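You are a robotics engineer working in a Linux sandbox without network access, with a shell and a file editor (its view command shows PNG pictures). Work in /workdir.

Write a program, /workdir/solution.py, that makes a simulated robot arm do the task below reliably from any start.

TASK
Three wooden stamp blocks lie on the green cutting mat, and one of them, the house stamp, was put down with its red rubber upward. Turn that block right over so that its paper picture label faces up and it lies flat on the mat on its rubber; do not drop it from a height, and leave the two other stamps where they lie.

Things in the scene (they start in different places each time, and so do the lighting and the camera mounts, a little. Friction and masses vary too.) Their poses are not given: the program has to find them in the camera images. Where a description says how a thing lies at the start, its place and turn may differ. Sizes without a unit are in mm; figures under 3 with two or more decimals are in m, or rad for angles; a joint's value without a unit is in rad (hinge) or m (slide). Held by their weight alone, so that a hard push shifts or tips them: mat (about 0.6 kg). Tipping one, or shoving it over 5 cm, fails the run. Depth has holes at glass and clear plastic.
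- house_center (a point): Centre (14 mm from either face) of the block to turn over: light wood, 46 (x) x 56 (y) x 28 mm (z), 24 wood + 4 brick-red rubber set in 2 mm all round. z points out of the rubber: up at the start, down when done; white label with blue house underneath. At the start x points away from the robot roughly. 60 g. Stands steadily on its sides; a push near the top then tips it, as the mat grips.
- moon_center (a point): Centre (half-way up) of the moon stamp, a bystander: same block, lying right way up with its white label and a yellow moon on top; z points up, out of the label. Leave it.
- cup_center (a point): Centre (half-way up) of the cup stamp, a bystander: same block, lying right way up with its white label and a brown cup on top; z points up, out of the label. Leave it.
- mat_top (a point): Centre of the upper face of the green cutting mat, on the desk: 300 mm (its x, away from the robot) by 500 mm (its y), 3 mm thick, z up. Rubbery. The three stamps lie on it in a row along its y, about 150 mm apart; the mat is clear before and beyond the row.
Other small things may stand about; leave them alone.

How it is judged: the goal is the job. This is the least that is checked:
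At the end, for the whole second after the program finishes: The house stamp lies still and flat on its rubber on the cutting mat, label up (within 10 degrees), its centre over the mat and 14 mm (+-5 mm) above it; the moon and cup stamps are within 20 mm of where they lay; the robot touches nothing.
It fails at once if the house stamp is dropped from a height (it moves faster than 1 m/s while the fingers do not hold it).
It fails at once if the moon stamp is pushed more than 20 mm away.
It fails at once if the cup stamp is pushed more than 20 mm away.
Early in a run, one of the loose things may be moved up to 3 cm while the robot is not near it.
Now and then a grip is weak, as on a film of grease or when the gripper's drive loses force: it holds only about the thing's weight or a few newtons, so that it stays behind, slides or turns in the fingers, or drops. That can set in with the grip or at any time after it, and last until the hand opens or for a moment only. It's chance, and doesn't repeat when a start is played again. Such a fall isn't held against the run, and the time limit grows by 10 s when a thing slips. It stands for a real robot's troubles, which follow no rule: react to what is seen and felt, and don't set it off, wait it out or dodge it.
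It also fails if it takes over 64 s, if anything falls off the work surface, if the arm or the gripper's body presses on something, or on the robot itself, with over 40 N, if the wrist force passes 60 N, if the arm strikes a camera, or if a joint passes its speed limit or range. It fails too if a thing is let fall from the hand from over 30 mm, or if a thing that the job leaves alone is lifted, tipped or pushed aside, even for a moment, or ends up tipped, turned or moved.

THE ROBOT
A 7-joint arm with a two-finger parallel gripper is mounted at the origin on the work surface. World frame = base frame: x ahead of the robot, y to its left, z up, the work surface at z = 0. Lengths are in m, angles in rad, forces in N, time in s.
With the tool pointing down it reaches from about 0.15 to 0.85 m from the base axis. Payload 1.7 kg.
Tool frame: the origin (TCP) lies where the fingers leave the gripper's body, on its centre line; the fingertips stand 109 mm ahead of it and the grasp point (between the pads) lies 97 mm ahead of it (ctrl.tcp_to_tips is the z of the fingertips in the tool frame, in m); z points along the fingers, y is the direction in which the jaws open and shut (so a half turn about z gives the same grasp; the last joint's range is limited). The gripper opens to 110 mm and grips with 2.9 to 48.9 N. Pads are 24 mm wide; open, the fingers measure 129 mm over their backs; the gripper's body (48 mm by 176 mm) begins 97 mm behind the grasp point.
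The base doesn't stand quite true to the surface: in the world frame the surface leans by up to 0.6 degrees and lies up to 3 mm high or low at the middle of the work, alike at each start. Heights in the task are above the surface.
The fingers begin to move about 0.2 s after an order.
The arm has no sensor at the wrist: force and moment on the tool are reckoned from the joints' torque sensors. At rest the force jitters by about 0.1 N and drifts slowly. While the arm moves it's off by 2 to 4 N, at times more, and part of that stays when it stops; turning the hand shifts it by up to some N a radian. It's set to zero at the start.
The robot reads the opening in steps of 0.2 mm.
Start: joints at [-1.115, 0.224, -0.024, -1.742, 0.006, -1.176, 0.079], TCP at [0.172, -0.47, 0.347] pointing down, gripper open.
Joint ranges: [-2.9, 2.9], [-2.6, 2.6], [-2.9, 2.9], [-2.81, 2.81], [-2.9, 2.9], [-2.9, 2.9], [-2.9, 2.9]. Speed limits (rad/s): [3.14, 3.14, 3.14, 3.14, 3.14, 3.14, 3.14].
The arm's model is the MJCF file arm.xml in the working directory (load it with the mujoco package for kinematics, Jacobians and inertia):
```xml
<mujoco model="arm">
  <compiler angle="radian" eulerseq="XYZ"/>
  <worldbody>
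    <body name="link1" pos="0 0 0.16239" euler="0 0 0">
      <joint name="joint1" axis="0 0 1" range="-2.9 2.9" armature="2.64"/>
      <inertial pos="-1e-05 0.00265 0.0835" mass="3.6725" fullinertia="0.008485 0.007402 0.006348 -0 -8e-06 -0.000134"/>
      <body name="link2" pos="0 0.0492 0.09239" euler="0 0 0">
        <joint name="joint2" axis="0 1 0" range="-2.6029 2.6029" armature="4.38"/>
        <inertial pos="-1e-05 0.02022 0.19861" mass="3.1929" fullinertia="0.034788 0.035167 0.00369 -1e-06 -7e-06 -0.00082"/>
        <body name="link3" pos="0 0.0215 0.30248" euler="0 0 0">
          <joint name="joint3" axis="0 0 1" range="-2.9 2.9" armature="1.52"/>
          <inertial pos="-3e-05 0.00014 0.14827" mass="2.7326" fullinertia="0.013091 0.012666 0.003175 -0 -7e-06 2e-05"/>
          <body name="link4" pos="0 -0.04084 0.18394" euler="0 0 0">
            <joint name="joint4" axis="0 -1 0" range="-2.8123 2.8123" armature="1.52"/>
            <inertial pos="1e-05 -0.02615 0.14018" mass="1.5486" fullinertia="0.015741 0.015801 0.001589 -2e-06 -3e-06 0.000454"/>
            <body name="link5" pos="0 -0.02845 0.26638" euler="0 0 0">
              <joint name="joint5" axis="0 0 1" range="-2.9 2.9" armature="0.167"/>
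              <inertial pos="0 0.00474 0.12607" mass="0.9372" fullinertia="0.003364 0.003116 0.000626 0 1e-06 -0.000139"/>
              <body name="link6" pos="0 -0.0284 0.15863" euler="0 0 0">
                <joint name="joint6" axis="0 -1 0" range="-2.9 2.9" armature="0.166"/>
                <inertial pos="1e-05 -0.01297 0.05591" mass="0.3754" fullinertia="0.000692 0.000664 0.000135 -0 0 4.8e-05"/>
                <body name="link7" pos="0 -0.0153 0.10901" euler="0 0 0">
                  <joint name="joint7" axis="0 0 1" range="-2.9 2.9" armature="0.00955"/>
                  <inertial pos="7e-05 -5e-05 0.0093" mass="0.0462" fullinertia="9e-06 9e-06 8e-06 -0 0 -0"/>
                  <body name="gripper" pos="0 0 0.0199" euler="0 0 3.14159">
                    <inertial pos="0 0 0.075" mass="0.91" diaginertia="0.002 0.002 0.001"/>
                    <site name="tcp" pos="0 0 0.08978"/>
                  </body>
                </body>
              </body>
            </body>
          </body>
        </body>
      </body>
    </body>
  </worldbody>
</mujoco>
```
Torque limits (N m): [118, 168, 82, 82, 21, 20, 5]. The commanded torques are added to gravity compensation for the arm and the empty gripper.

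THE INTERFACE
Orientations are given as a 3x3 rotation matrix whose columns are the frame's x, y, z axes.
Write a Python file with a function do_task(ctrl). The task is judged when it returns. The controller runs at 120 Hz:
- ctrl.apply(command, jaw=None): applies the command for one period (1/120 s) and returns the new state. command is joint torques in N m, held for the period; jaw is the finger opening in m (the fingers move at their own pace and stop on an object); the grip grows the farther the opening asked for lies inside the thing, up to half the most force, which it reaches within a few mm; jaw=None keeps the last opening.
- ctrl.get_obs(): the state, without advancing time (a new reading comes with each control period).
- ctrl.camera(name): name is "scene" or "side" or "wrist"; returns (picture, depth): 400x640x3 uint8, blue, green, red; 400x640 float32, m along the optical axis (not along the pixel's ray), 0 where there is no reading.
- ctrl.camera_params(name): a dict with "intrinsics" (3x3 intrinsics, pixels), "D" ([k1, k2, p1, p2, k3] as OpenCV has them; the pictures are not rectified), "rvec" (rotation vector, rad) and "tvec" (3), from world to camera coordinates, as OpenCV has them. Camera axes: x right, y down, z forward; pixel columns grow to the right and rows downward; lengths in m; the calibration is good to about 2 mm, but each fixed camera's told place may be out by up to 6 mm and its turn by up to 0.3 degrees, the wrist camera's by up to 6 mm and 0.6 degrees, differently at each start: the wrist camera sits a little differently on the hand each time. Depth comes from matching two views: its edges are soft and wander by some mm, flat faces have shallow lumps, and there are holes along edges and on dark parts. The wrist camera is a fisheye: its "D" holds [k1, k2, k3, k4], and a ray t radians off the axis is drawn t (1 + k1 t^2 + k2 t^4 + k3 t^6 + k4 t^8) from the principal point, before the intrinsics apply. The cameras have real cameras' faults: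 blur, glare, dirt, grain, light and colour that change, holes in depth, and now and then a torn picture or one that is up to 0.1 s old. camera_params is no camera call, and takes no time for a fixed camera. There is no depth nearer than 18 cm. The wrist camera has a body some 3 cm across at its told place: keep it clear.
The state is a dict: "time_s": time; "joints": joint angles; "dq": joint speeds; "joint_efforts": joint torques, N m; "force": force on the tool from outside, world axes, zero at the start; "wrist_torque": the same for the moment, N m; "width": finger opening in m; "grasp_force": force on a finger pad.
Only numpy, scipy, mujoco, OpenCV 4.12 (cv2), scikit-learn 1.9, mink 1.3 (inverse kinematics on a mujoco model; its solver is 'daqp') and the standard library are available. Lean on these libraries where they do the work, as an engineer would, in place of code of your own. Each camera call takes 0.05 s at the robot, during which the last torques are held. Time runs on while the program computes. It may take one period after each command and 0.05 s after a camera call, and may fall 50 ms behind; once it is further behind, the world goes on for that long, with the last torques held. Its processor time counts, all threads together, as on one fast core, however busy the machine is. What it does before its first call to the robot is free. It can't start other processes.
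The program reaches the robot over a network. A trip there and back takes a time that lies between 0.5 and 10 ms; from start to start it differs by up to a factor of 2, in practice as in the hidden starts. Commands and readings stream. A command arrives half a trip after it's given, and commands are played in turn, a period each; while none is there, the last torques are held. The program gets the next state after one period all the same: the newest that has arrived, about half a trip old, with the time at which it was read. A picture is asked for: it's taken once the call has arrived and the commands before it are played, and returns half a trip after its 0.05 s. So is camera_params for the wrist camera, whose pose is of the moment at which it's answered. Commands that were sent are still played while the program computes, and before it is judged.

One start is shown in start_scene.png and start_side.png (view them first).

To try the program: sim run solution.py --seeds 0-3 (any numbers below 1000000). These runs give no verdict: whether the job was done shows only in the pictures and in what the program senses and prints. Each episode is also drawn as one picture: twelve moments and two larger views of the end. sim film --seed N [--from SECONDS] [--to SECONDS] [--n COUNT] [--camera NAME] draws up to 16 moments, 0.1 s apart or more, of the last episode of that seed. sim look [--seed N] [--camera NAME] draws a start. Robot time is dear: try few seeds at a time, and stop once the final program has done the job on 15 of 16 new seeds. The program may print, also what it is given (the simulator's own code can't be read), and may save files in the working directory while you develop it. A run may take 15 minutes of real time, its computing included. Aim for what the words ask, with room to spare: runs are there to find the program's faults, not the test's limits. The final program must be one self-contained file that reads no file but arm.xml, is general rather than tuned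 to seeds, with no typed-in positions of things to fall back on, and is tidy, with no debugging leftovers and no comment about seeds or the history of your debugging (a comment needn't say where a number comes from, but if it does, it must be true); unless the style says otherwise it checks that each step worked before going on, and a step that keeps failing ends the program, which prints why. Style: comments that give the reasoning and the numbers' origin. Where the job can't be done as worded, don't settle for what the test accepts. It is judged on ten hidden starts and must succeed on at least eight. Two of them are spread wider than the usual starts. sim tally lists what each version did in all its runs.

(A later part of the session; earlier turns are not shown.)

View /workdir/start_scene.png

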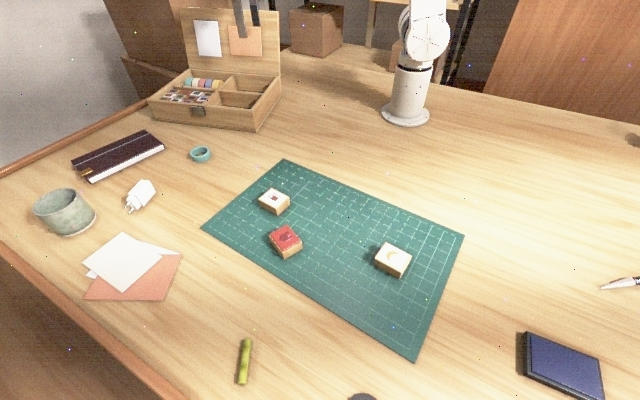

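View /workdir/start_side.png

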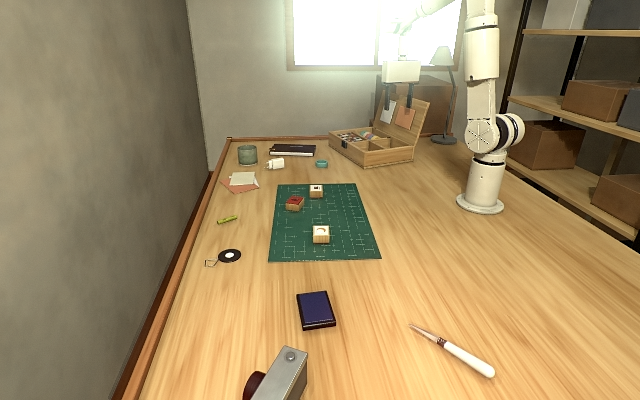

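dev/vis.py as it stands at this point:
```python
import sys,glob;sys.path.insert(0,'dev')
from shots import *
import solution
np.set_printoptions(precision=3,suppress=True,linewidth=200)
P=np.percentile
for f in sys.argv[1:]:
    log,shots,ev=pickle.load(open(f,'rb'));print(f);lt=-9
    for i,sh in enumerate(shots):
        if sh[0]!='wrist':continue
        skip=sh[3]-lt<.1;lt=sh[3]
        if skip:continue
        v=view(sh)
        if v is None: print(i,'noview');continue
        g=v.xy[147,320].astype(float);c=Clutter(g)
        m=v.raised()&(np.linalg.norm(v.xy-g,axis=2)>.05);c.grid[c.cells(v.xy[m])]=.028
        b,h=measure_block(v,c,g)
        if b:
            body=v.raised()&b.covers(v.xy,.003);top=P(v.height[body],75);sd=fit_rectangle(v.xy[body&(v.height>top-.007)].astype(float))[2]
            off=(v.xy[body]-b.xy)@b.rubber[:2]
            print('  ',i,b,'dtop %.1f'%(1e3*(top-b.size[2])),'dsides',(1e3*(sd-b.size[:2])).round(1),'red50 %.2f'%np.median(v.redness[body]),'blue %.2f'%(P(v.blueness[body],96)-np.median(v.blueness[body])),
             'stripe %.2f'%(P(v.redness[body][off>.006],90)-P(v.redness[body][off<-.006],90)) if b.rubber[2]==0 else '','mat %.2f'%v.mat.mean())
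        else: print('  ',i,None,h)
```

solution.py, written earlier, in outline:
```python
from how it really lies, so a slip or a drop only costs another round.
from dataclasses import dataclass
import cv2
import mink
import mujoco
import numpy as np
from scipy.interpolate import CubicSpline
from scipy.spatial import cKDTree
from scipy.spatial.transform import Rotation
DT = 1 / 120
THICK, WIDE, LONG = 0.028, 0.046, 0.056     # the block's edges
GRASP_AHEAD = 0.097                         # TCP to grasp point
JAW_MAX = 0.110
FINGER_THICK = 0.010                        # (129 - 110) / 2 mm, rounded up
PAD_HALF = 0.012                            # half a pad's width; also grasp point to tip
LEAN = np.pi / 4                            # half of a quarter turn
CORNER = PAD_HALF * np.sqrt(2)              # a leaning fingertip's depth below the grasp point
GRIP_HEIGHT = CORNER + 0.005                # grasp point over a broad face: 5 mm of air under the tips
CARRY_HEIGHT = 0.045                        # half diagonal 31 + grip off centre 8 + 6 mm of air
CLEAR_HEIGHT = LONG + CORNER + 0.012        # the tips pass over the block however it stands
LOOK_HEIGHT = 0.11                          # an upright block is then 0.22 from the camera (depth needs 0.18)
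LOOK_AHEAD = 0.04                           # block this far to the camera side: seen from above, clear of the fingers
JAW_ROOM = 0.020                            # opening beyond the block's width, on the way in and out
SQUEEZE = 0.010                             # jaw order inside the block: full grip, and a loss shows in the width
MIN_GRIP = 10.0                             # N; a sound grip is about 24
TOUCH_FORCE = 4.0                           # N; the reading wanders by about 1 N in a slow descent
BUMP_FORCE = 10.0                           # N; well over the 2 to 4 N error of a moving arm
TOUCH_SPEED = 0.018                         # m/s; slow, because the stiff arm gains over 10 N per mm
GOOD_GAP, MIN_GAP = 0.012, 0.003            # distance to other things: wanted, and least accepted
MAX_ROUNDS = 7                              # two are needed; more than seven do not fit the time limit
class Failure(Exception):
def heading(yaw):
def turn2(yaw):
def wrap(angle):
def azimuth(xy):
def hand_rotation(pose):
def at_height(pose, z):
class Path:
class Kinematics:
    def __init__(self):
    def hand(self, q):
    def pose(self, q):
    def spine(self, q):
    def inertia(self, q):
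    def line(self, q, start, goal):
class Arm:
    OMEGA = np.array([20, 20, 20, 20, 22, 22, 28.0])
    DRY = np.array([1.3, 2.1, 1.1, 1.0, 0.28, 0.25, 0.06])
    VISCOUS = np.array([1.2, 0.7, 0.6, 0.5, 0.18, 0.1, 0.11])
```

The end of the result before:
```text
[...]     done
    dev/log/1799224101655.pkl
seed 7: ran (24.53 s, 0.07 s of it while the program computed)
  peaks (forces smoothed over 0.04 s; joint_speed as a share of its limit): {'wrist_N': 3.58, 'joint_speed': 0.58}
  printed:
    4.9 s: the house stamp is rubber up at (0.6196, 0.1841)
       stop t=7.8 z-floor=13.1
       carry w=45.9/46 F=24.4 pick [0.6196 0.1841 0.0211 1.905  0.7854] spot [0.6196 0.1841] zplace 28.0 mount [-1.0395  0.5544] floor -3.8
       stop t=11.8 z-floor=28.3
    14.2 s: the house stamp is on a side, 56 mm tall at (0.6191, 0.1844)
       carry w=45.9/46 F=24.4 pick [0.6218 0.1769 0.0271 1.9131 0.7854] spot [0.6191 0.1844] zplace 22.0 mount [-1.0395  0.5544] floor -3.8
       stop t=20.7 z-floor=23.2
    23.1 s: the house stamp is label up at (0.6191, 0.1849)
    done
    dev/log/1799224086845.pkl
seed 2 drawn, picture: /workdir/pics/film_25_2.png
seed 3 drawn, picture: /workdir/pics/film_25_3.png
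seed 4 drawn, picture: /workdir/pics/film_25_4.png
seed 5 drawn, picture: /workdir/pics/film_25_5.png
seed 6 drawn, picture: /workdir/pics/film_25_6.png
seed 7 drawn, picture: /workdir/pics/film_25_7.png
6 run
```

```bash
cd /workdir && cat > dev/tr.py <<'EOF'
import sys,pickle,numpy as np
sys.path.insert(0,'.')
from solution import *
np.set_printoptions(precision=1,suppress=True,linewidth=200)
log,shots,ev=pickle.load(open(sys.argv[1],'rb'));k=Kinematics()
if len(sys.argv)>2:
  a,b,n=float(sys.argv[2]),float(sys.argv[3]),int(sys.argv[4])
  for o,j in log[::n]:
    if a<o['time_s']<b: print('%.2f'%o['time_s'],k.pose(o['joints'])*[1e3,1e3,1e3,57.3,57.3],o['force'],'w %.1f g %.1f'%(o['width']*1e3,o['grasp_force']))
else:
  for t0,t1,n0,n1,p0,p1,p,r,F in ev:
    f=np.array([o['force'][2] for o,_ in log[n0-1:n1]]);u=f[0];mx=0
    for x in f: u+=(x-u)*DT/.4;mx=max(mx,x-u)
    print('%.1f-%.1f'%(t0,t1),r,F,'rise %.1f'%mx,'err',(k.pose(log[n1-1][0]['joints'])-p)*[1e3,1e3,1e3,57.3,57.3],'ming %.1f'%min(o['grasp_force'] for o,_ in log[n0:n1]))
EOF
python dev/tr.py dev/log/1799224068376.pkl; python dev/tr.py dev/log/1799224068376.pkl 10.4 12.4 8;  python dev/tr.py dev/log/1799224101655.pkl; python dev/tr.py dev/log/1799224101655.pkl 7 8.2 6;python dev/tr.py dev/log/1799224101655.pkl 20.4 22.8 8; python dev/vis.py dev/log/17992240[68]* dev/log/17992241*;  sim film --seed 6 --from 7 --to 23 --n 16 --camera wrist
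```

```text
0.2-2.0 True 10 rise 2.0 err [ 0.   0.2 -0.   0.   0. ] ming 0.0
2.0-2.8 True 10 rise 3.7 err [-0.1 -0.1 -0.  -0.  -0. ] ming 0.0
3.0-4.6 True 10 rise 1.4 err [ 0.1  0.   0.1  0.1 -0. ] ming 0.0
4.8-6.0 True 10 rise 1.3 err [ 0.2 -0.1  0.2  0.  -0. ] ming 0.0
6.0-6.8 True 10 rise 1.0 err [ 0.2 -0.2  0.   0.  -0. ] ming 0.0
6.8-7.4 False 4.0 rise 5.0 err [0. 0. 0. 0. 0.] ming 0.0
7.4-7.7 True 10 rise 0.4 err [ 0.6  0.2  0.2 -0.   0.1] ming 0.0
8.1-8.6 True 10 rise 0.2 err [-0.3 -0.1 -0.1  0.  -0. ] ming 24.3
8.6-8.9 True 10 rise 1.6 err [-1.3  0.2 -0.3  0.1 -0.1] ming 24.4
8.9-10.5 True 10 rise 1.9 err [ 0.2  0.4 -0.   0.   0.1] ming 24.4
10.5-11.8 False 4.0 rise 8.7 err [0. 0. 0. 0. 0.] ming 24.4
12.4-12.9 True 10 rise 2.6 err [-0.1 -0.2  0.4  0.  -0. ] ming 0.0
12.9-14.0 True 10 rise 1.3 err [ 0.4  0.3 -0.3  0.1  0. ] ming 0.0
14.2-15.4 True 10 rise 2.3 err [ 0.2 -0.1  0.2  0.  -0. ] ming 0.0
15.4-16.7 True 10 rise 1.5 err [ 0.  -0.1 -0.1  0.  -0. ] ming 0.0
17.2-17.5 True 10 rise 0.0 err [ 0.7  0.6  0.3 -0.1  0.1] ming 24.4
17.5-17.8 True 10 rise 1.7 err [-1.   0.4 -0.4  0.2  0. ] ming 24.4
17.8-19.4 True 10 rise 2.3 err [ 0.2  0.4 -0.   0.   0.1] ming 24.4
19.4-20.7 False 4.0 rise 6.8 err [0. 0. 0. 0. 0.] ming 24.4
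21.2-21.8 True 10 rise 3.2 err [ 0.1 -0.1  0.5  0.  -0. ] ming 0.0
21.8-22.9 True 10 rise 2.0 err [ 0.4  0.3 -0.4  0.1  0. ] ming 0.0
10.42 [672.   67.3  45.   91.2 -44.9] [-1.9 -0.1 -3.5] w 45.9 g 24.4
10.48 [672.   67.3  45.   91.2 -44.9] [-1.9 -0.  -3.7] w 45.9 g 24.4
10.55 [671.9  67.2  44.8  91.2 -44.9] [-1.8 -0.  -3.1] w 45.9 g 24.4
10.62 [671.5  67.1  43.5  91.2 -45. ] [-1.7  0.  -3.4] w 45.9 g 24.4
10.68 [671.2  66.9  42.3  91.2 -45. ] [-1.2  0.6 -2.8] w 45.9 g 24.4
10.75 [671.1  66.8  41.1  91.2 -45. ] [-1.   0.3 -2.6] w 45.9 g 24.4
10.82 [671.2  66.8  39.8  91.2 -45. ] [-1.2  0.  -2.4] w 45.9 g 24.4
10.88 [671.3  66.8  38.5  91.2 -45. ] [-1.8 -0.1 -2.6] w 45.9 g 24.4
10.95 [671.3  66.8  37.3  91.1 -45. ] [-1.2 -0.5 -2.7] w 45.9 g 24.4
11.02 [671.4  66.9  36.   91.1 -45. ] [-1.3 -0.9 -2.1] w 45.9 g 24.4
11.08 [671.4  66.9  34.8  91.1 -45. ] [-1.1 -0.7 -2.1] w 45.9 g 24.4
11.15 [671.5  66.9  33.7  91.1 -45. ] [-1.2 -0.3 -2. ] w 45.9 g 24.4
11.22 [671.6  66.9  32.5  91.2 -45. ] [-1.3 -0.3 -1.6] w 45.9 g 24.4
11.28 [671.6  66.9  31.4  91.2 -45. ] [-1.6 -0.  -1. ] w 45.9 g 24.4
11.35 [671.7  66.9  30.2  91.2 -45. ] [-1.4 -0.5 -1.2] w 45.9 g 24.4
11.42 [671.7  66.9  29.   91.2 -45. ] [-1.7 -0.5 -0.8] w 45.9 g 24.4
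11.48 [671.8  66.7  28.4  91.2 -45.1] [-2.4  0.3  1.8] w 45.9 g 24.5
11.55 [671.8  66.6  27.7  91.3 -45.2] [-2.1  0.5  1.9] w 45.9 g 24.5
11.62 [671.8  66.5  26.6  91.3 -45.2] [-2.2  0.9  1.5] w 45.9 g 24.5
11.68 [671.8  66.4  25.3  91.3 -45.2] [-2.   0.2  1.5] w 45.9 g 24.5
11.75 [671.8  66.4  24.1  91.3 -45.2] [-1.6  0.3  2. ] w 45.9 g 24.5
11.82 [671.8  66.4  22.7  91.3 -45.2] [-1.4  0.2  2.5] w 45.9 g 24.4
11.88 [671.8  66.3  22.7  91.3 -45.2] [-1.   0.1  1.4] w 45.9 g 24.4
11.95 [671.8  66.3  22.7  91.3 -45.2] [-0.8 -0.4  1.5] w 45.9 g 24.4
12.02 [671.8  66.3  22.7  91.3 -45.2] [-0.8 -0.2  1.3] w 45.9 g 24.4
12.08 [671.7  66.3  22.6  91.3 -45.2] [-0.9 -0.6  0. ] w 50.2 g 0.0
12.15 [671.7  66.3  22.7  91.3 -45.2] [-1.  -0.4 -0. ] w 59.4 g 0.0
12.22 [671.7  66.3  22.7  91.3 -45.2] [-1.  -0.5  0. ] w 64.4 g 0.0
12.28 [671.7  66.3  22.6  91.3 -45.2] [-1.  -0.5 -0.1] w 65.7 g 0.0
12.35 [671.7  66.3  22.6  91.3 -45.2] [-0.9 -0.5 -0.1] w 65.8 g 0.0
0.2-1.9 True 10 rise 2.6 err [-1.1 -0.2 -0.  -0.2 -0.2] ming 0.0
1.9-2.6 True 10 rise 3.6 err [-0.1 -0.1 -0.1  0.  -0. ] ming 0.0
2.9-4.5 True 10 rise 1.0 err [ 0.1 -0.1  0.1  0.1 -0. ] ming 0.0
4.7-6.2 True 10 rise 1.8 err [-0.  -0.3  0.  -0.  -0. ] ming 0.0
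6.2-6.9 True 10 rise 1.3 err [ 0.1 -0.2 -0.1  0.  -0. ] ming 0.0
6.9-7.9 False 4.0 rise 4.2 err [0. 0. 0. 0. 0.] ming 0.0
7.9-8.1 True 10 rise 0.7 err [ 0.3  0.2 -0.   0.   0. ] ming 0.0
8.6-9.0 True 10 rise 0.9 err [-0.2  0.2  0.2 -0.1  0. ] ming 24.1
9.0-9.3 True 10 rise 1.0 err [-0.9 -0.2 -0.1  0.2 -0.1] ming 24.1
9.3-11.5 True 10 rise 2.3 err [ 0.1  0.5 -0.  -0.   0.1] ming 5.3
11.5-12.2 False 4.0 rise 5.8 err [0. 0. 0. 0. 0.] ming 24.4
12.8-13.3 True 10 rise 0.9 err [-0.   0.1  0.4  0.   0. ] ming 0.0
13.3-14.7 True 10 rise 1.1 err [ 0.2  0.   0.3  0.1 -0. ] ming 0.0
14.9-16.1 True 10 rise 1.6 err [ 0.1 -0.2  0.2 -0.  -0. ] ming 0.0
16.1-17.3 True 10 rise 1.4 err [ 0.  -0.  -0.1 -0.  -0. ] ming 0.0
17.8-18.2 True 10 rise 0.0 err [ 0.4  0.5  0.1 -0.   0. ] ming 23.4
18.2-18.4 True 10 rise 2.9 err [-0.9  0.8  0.2 -0.   0.1] ming 23.4
18.4-20.6 True 10 rise 2.4 err [-0.1  0.4 -0.1  0.   0.1] ming 23.4
20.6-22.3 False 4.0 rise 4.8 err [0. 0. 0. 0. 0.] ming 23.4
22.9-23.4 True 10 rise 1.4 err [-0.1  0.1  0.3  0.   0. ] ming 0.0
23.4-24.8 True 10 rise 0.6 err [ 0.2  0.   0.3  0.1 -0. ] ming 0.0
7.03 [547.8  45.1  33.3 113.1  45. ] [-4.6 -4.3 -1.3] w 66.0 g 0.0
7.08 [547.8  45.1  32.3 113.   45. ] [-4.9 -4.4 -1.5] w 66.0 g 0.0
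7.13 [547.9  45.2  31.3 113.   45. ] [-5.  -4.7 -1.3] w 66.0 g 0.0
7.18 [548.   45.2  30.4 113.   45. ] [-4.7 -5.  -1. ] w 66.0 g 0.0
7.23 [547.9  45.2  29.5 113.   45. ] [-4.9 -5.  -0.9] w 66.0 g 0.0
7.28 [547.9  45.3  28.6 113.   45. ] [-4.6 -5.1 -0.6] w 66.0 g 0.0
7.33 [548.   45.3  27.7 113.   45. ] [-4.7 -4.4 -0.3] w 66.0 g 0.0
7.38 [548.   45.3  26.7 113.1  45. ] [-4.6 -5.1 -0.3] w 66.0 g 0.0
7.43 [547.9  45.3  25.8 113.1  45. ] [-4.4 -4.7 -0.3] w 66.0 g 0.0
7.48 [547.9  45.3  24.9 113.1  45. ] [-4.5 -5.3 -0.3] w 66.0 g 0.0
7.53 [547.9  45.3  24.  113.1  45. ] [-4.4 -5.3 -0.4] w 66.0 g 0.0
7.58 [547.9  45.3  23.1 113.1  45. ] [-4.4 -5.3 -0.4] w 66.0 g 0.0
7.63 [547.9  45.3  22.2 113.1  45. ] [-4.  -5.2  0. ] w 66.0 g 0.0
7.68 [547.9  45.3  21.3 113.1  45. ] [-4. -5. -0.] w 66.0 g 0.0
7.73 [547.9  45.3  20.4 113.1  45. ] [-3.9 -4.7  0.2] w 66.0 g 0.0
7.78 [547.9  45.4  19.5 113.1  45. ] [-3.9 -4.7 -0.1] w 66.0 g 0.0
7.83 [547.8  45.4  18.6 113.1  45. ] [-3.8 -4.4 -0.2] w 66.0 g 0.0
7.88 [547.8  45.4  17.7 113.   45. ] [-3.8 -4.5  1.8] w 66.0 g 1.0
7.93 [547.7  45.4  17.5 113.   45. ] [-3.1 -5.7  3. ] w 66.0 g 1.4
7.98 [547.9  45.4  18.3 113.1  45. ] [-4.1 -4.5 -1.3] w 66.0 g 0.0
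8.03 [548.2  45.4  20.8 113.1  45. ] [-4.3 -4.8 -1.5] w 66.0 g 0.0
8.08 [548.3  45.5  22.4 113.1  45. ] [-4.7 -4.7 -1.1] w 66.0 g 0.0
8.13 [548.3  45.5  22.5 113.1  45. ] [-5.1 -4.8 -2.2] w 66.0 g 0.0
8.18 [548.3  45.5  22.5 113.1  45. ] [-4.8 -4.8 -1.9] w 66.0 g 0.0
20.44 [534.3  45.6  45.4 111.8 -44.5] [-4.2 -6.   3. ] w 45.9 g 23.4
20.51 [534.2  45.5  45.4 111.8 -44.9] [-4.5 -6.4  3.1] w 45.9 g 23.4
20.57 [534.1  45.4  45.4 111.8 -44.9] [-4.2 -6.9  3.5] w 45.9 g 23.4
20.64 [534.1  45.4  45.4 111.8 -44.9] [-4.3 -6.9  3.3] w 45.9 g 23.4
20.71 [534.1  45.4  45.3 111.8 -44.9] [-4.2 -6.6  3.7] w 45.9 g 23.4
20.77 [533.9  44.8  44.4 111.7 -45. ] [-4.2 -6.7  3.7] w 45.9 g 23.4
20.84 [533.8  44.4  43.4 111.7 -45.1] [-4.3 -6.6  3.9] w 45.9 g 23.4
20.91 [533.9  44.4  42.2 111.7 -45.1] [-4.5 -6.9  3.8] w 45.9 g 23.4
20.98 [534.   44.5  40.9 111.7 -45.1] [-4.8 -6.8  3.7] w 45.9 g 23.4
21.04 [534.1  44.5  39.7 111.7 -45.1] [-4.6 -7.5  3.6] w 45.9 g 23.4
21.11 [534.2  44.7  38.4 111.7 -45. ] [-4.3 -7.8  3.7] w 45.9 g 23.4
21.18 [534.2  44.8  37.2 111.7 -45. ] [-4.3 -7.7  3.5] w 45.9 g 23.4
21.24 [534.3  44.9  36.  111.7 -45. ] [-4.1 -7.5  3.4] w 45.9 g 23.4
21.31 [534.3  45.   34.8 111.7 -45. ] [-3.8 -7.8  3.8] w 45.9 g 23.4
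21.38 [534.4  45.   33.6 111.7 -45. ] [-3.7 -7.7  3.9] w 45.9 g 23.4
21.44 [534.4  45.   32.4 111.7 -45. ] [-4.  -8.   4.3] w 45.9 g 23.4
21.51 [534.4  45.   31.2 111.7 -45. ] [-4.5 -7.7  4.3] w 45.9 g 23.4
21.57 [534.4  45.1  30.  111.7 -45. ] [-4.3 -7.5  4.1] w 45.9 g 23.4
21.64 [534.4  45.1  28.8 111.7 -45. ] [-3.6 -7.5  4.2] w 45.9 g 23.4
21.71 [534.4  45.1  27.6 111.7 -45. ] [-3.7 -7.4  4.3] w 45.9 g 23.4
21.77 [534.4  45.1  26.4 111.7 -45. ] [-3.8 -7.7  4.5] w 45.9 g 23.4
21.84 [534.5  45.2  25.2 111.7 -45. ] [-3.7 -7.5  3.9] w 45.9 g 23.4
21.91 [534.4  45.2  24.  111.7 -45. ] [-3.7 -7.3  4. ] w 45.9 g 23.4
21.98 [534.6  45.   23.1 111.8 -45.1] [-4.2 -6.2  6. ] w 45.9 g 23.4
22.04 [534.6  44.9  22.3 111.8 -45.1] [-4.2 -5.9  6.1] w 45.9 g 23.4
22.11 [534.7  44.8  21.2 111.8 -45.2] [-4.6 -5.6  6.3] w 45.9 g 23.4
22.18 [534.6  44.8  19.9 111.8 -45.1] [-4.4 -5.7  6.4] w 45.9 g 23.4
22.24 [534.6  44.8  18.6 111.8 -45.1] [-4.5 -5.8  7. ] w 45.9 g 23.4
22.31 [534.7  44.8  17.5 111.8 -45.1] [-5.2 -5.  10.5] w 45.9 g 24.9
22.38 [534.7  44.5  17.6 111.9 -45.2] [-4.6 -6.3  6.2] w 45.9 g 23.5
22.44 [534.7  44.5  17.6 111.9 -45.2] [-4.7 -6.3  6.1] w 45.9 g 23.4
22.51 [534.7  44.5  17.6 111.9 -45.2] [-4.7 -6.4  6.1] w 45.9 g 23.4
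22.57 [534.7  44.6  17.6 111.9 -45.2] [-3.6 -5.8  6.4] w 51.3 g 1.0
22.64 [534.7  44.6  17.6 111.9 -45.2] [-3.5 -5.8  6.2] w 60.5 g 1.1
22.71 [534.7  44.6  17.6 111.9 -45.2] [-3.4 -5.7  6.3] w 64.6 g 1.1
22.77 [534.7  44.6  17.6 111.9 -45.2] [-3.5 -5.7  6.2] w 65.7 g 1.1
dev/log/1799224062013.pkl
   1 rubber up at (0.5544, -0.2235) dtop 0.1 dsides [-3.6 -2.4] red50 0.46 blue 0.26  mat 0.49
   3 rubber up at (0.5553, -0.2229) dtop 0.1 dsides [-2.9 -2.3] red50 0.52 blue 0.28  mat 0.42
   5 on a side, 56 mm tall at (0.5552, -0.2225) dtop 0.2 dsides [-1.1 -0.7] red50 -0.12 blue 0.18 stripe 0.56 mat 0.43
   7 label up at (0.5562, -0.2223) dtop 0.4 dsides [-1.2 -1. ] red50 -0.06 blue 0.64  mat 0.42
dev/log/1799224062431.pkl
   1 rubber up at (0.6039, 0.0321) dtop 0.0 dsides [-2.8 -2.2] red50 0.57 blue 0.24  mat 0.61
   3 rubber up at (0.6047, 0.0323) dtop 0.0 dsides [-1.9 -2.8] red50 0.63 blue 0.40  mat 0.51
   5 on a side, 56 mm tall at (0.6053, 0.0628) dtop 0.1 dsides [-1.1  0. ] red50 -0.06 blue 0.21 stripe 0.63 mat 0.52
   7 label up at (0.6054, 0.0636) dtop 0.3 dsides [-1.1 -1.2] red50 -0.01 blue 0.64  mat 0.51
dev/log/1799224062502.pkl
   1 rubber up at (0.5595, -0.0118) dtop 0.0 dsides [-2.8 -2.5] red50 0.67 blue 0.40  mat 0.42
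   3 rubber up at (0.5589, -0.0050) dtop 0.0 dsides [-3.4 -2.3] red50 0.68 blue 0.40  mat 0.44
   5 on a side, 56 mm tall at (0.5592, -0.0351) dtop -0.1 dsides [-2.3 -0.8] red50 -0.04 blue 0.23 stripe 0.67 mat 0.45
   7 label up at (0.6342, -0.0492) dtop 0.3 dsides [-1.3 -1.6] red50 0.03 blue 0.71  mat 0.48
dev/log/1799224068376.pkl
   1 rubber up at (0.6826, 0.0560) dtop -0.0 dsides [-3.3 -2.3] red50 0.50 blue 0.30  mat 0.60
   3 rubber up at (0.6897, 0.0544) dtop 0.0 dsides [-3.  -3.5] red50 0.50 blue 0.36  mat 0.51
   5 on a side, 56 mm tall at (0.6743, 0.0549) dtop -0.3 dsides [-1.2 -0.1] red50 -0.19 blue 0.09 stripe 0.60 mat 0.52
   7 label up at (0.6744, 0.0552) dtop 0.3 dsides [-1.4 -1.7] red50 -0.06 blue 0.53  mat 0.51
dev/log/1799224086845.pkl
   1 rubber up at (0.6185, 0.1845) dtop -0.1 dsides [-3.6 -2.4] red50 0.51 blue 0.30  mat 0.48
   3 rubber up at (0.6196, 0.1830) dtop -0.1 dsides [-3.1 -2.4] red50 0.53 blue 0.39  mat 0.50
   5 on a side, 56 mm tall at (0.6189, 0.1832) dtop -0.2 dsides [-1.3 -0.2] red50 -0.14 blue 0.16 stripe 0.62 mat 0.51
   7 label up at (0.6189, 0.1839) dtop 0.1 dsides [-2.2 -1.4] red50 -0.06 blue 0.62  mat 0.50
dev/log/1799224101655.pkl
   1 rubber up at (0.5477, 0.0431) dtop -0.0 dsides [-3.7 -2.9] red50 0.46 blue 0.26  mat 0.50
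   3 rubber up at (0.5503, 0.0450) dtop -0.0 dsides [-2.7 -2.7] red50 0.48 blue 0.29  mat 0.48
   5 on a side, 56 mm tall at (0.5514, 0.0455) dtop -0.3 dsides [-1.3 -0.1] red50 -0.06 blue 0.14 stripe 0.53 mat 0.52
   7 label up at (0.5372, 0.0458) dtop 0.2 dsides [-1.1 -1.8] red50 -0.04 blue 0.61  mat 0.53
picture: /workdir/pics/part_0_6.png
```

View /workdir/pics/part_0_6.png

```bash
cd /workdir; python dev/tr.py dev/log/1799224101655.pkl 9.2 12.5 8
```

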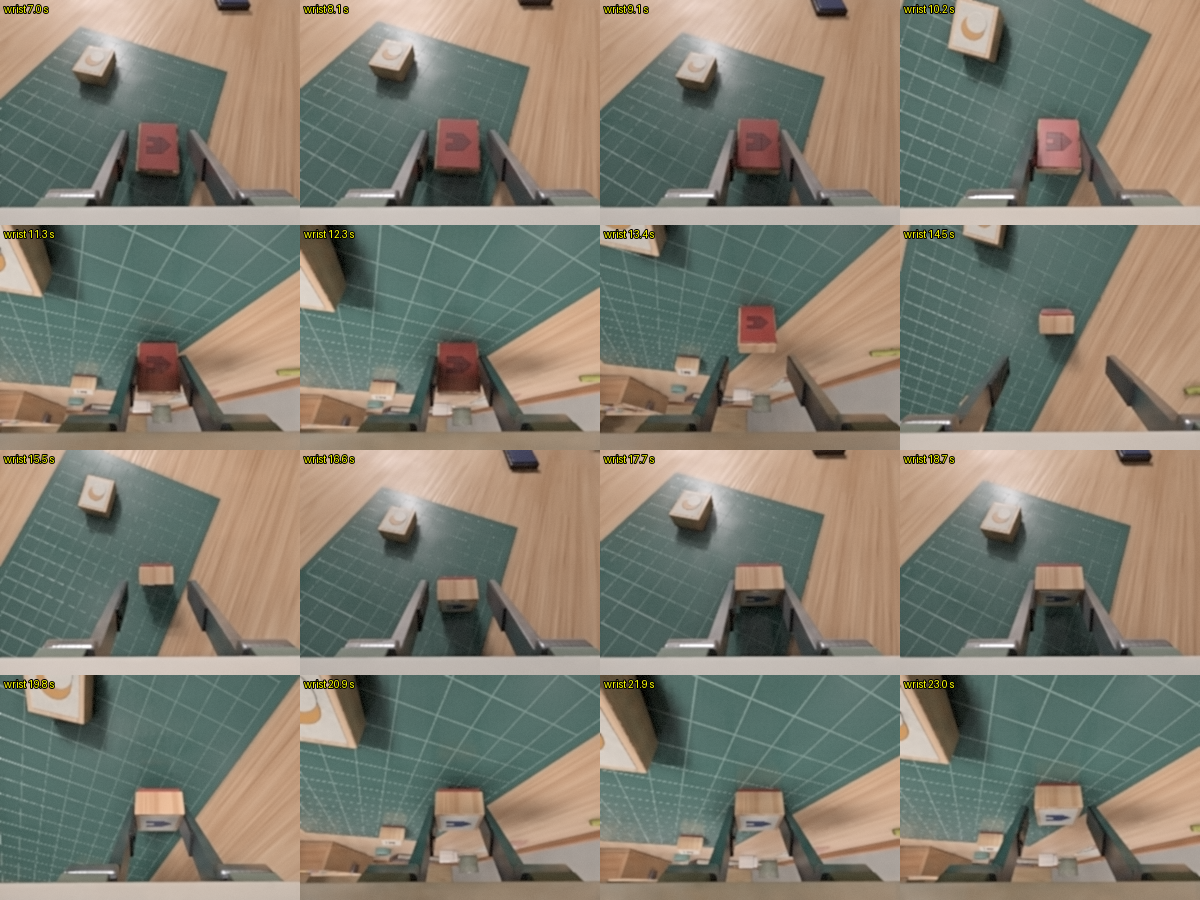

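```text
9.27 [544.   52.5  45.4 113.3  45. ] [-3.8 -7.5 -2.4] w 46.2 g 24.1
9.33 [544.   52.4  45.4 113.3  44.9] [-4.1 -7.5 -2.4] w 46.2 g 24.1
9.40 [544.2  52.4  45.5 113.3  44.9] [-4.1 -7.7 -2.7] w 46.2 g 24.1
9.47 [544.8  52.6  45.6 113.1  44.5] [-4.2 -7.9 -2.7] w 46.2 g 24.1
9.53 [545.   52.7  45.6 113.   43.5] [-4.3 -7.9 -2.1] w 46.2 g 24.1
9.60 [545.   52.7  45.7 113.   41.7] [-3.4 -7.5 -2.1] w 46.2 g 24.1
9.67 [544.9  52.7  45.7 113.   39. ] [-3.2 -7.6 -1.9] w 46.2 g 24.1
9.73 [544.9  52.7  45.7 113.   35.7] [-4.2 -7.1 -2.3] w 46.2 g 24.1
9.80 [544.9  52.8  45.7 113.   32. ] [-3.8 -7.3 -1.8] w 46.2 g 24.1
9.87 [544.9  52.8  45.7 113.1  28.2] [-4.2 -6.6 -2.2] w 46.2 g 24.1
9.93 [544.8  52.8  45.7 113.1  24.4] [-5.  -6.3 -2. ] w 46.2 g 24.1
10.00 [544.7  52.7  45.6 113.1  20.6] [-4.3 -5.2 -2.2] w 46.2 g 24.1
10.07 [544.7  52.7  45.6 113.1  16.8] [-4.1 -4.  -0.9] w 46.2 g 24.1
10.13 [544.7  52.7  45.6 113.1  13. ] [-4.4 -5.2  0.2] w 46.2 g 24.1
10.20 [544.7  52.6  45.6 113.1   9.3] [-4.1 -6.2  0.6] w 46.2 g 24.1
10.27 [544.7  52.6  45.6 113.1   5.5] [-3.5 -6.7 -0.2] w 46.2 g 24.1
10.33 [544.7  52.7  45.6 113.1   1.7] [-4.1 -6.8  0.2] w 46.2 g 24.1
10.40 [544.7  52.7  45.6 113.1  -2.1] [-5.3 -7.6  0.4] w 45.9 g 13.7
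10.47 [544.7  52.6  45.5 113.1  -5.9] [-4.5 -7.   0.7] w 46.0 g 5.4
10.53 [544.7  52.7  45.5 113.1  -9.7] [-4.2 -7.1  0.5] w 45.9 g 24.4
10.60 [544.7  52.7  45.7 113.  -13.5] [-4.5 -7.3  1.3] w 45.9 g 24.5
10.67 [544.9  52.7  45.8 113.  -17.2] [-5.3 -7.2  1.8] w 45.9 g 24.4
10.73 [545.1  53.   45.7 113.  -21. ] [-6.  -6.6  2.3] w 45.9 g 24.5
10.80 [545.   53.1  45.5 113.  -24.8] [-5.9 -7.1  2. ] w 45.9 g 24.4
10.87 [544.9  53.2  45.4 113.  -28.5] [-5.3 -7.2  2.1] w 45.9 g 24.5
10.93 [544.9  53.2  45.4 113.  -32.3] [-6.1 -8.1  1.6] w 45.9 g 24.4
11.00 [545.1  53.2  45.4 113.1 -36. ] [-5.5 -7.7  1.7] w 45.9 g 24.5
11.07 [545.2  53.3  45.5 113.1 -39.3] [-5.8 -7.9  1.8] w 45.9 g 24.5
11.13 [545.3  53.3  45.5 113.1 -41.9] [-5.6 -8.3  1.5] w 45.9 g 24.5
11.20 [545.2  53.4  45.5 113.1 -43.6] [-4.2 -7.9  1.7] w 45.9 g 24.5
11.27 [545.1  53.3  45.5 113.1 -44.5] [-4.  -8.1  2.1] w 45.9 g 24.5
11.33 [545.   53.2  45.5 113.1 -44.9] [-4.2 -8.1  2.2] w 45.9 g 24.5
11.40 [544.9  53.1  45.5 113.1 -44.9] [-4.1 -8.4  2.6] w 45.9 g 24.4
11.47 [544.9  53.1  45.5 113.1 -44.9] [-4.2 -8.1  2.6] w 45.9 g 24.4
11.53 [544.9  53.   45.4 113.  -44.9] [-3.9 -8.1  2.9] w 45.9 g 24.4
11.60 [544.7  52.5  44.4 113.  -45. ] [-4.  -8.2  2.5] w 45.9 g 24.4
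11.67 [544.6  52.2  43.2 113.  -45.1] [-3.8 -8.4  3.1] w 45.9 g 24.5
11.73 [544.7  52.1  42.1 113.  -45.1] [-3.9 -7.8  3.4] w 45.9 g 24.5
11.80 [544.8  52.2  40.8 113.  -45.1] [-3.8 -8.2  3.7] w 45.9 g 24.4
11.87 [544.9  52.3  39.6 113.  -45. ] [-4.  -8.3  3.3] w 45.9 g 24.4
11.93 [545.   52.4  38.3 113.  -45. ] [-4.  -8.2  3.5] w 45.9 g 24.5
12.00 [545.   52.6  37.1 113.  -45. ] [-4.6 -7.8  3.4] w 45.9 g 24.5
12.07 [545.1  52.7  35.9 113.  -45. ] [-4.6 -7.8  3.8] w 45.9 g 24.5
12.13 [545.1  52.7  34.7 113.  -45. ] [-4.6 -8.2  3.3] w 45.9 g 24.5
12.20 [545.1  52.7  33.5 113.  -45. ] [-4.8 -8.4  3.3] w 45.9 g 24.5
12.27 [545.2  52.6  32.9 113.1 -45.1] [-4.8 -6.6  6.6] w 45.9 g 24.4
12.33 [545.1  52.5  32.9 113.1 -45.1] [-4.6 -7.8  5.6] w 45.9 g 24.5
12.40 [545.1  52.6  32.9 113.1 -45.1] [-4.7 -7.9  5.6] w 45.9 g 24.4
12.47 [545.1  52.5  32.9 113.1 -45.1] [-4.9 -8.4  4. ] w 47.0 g 0.0
```

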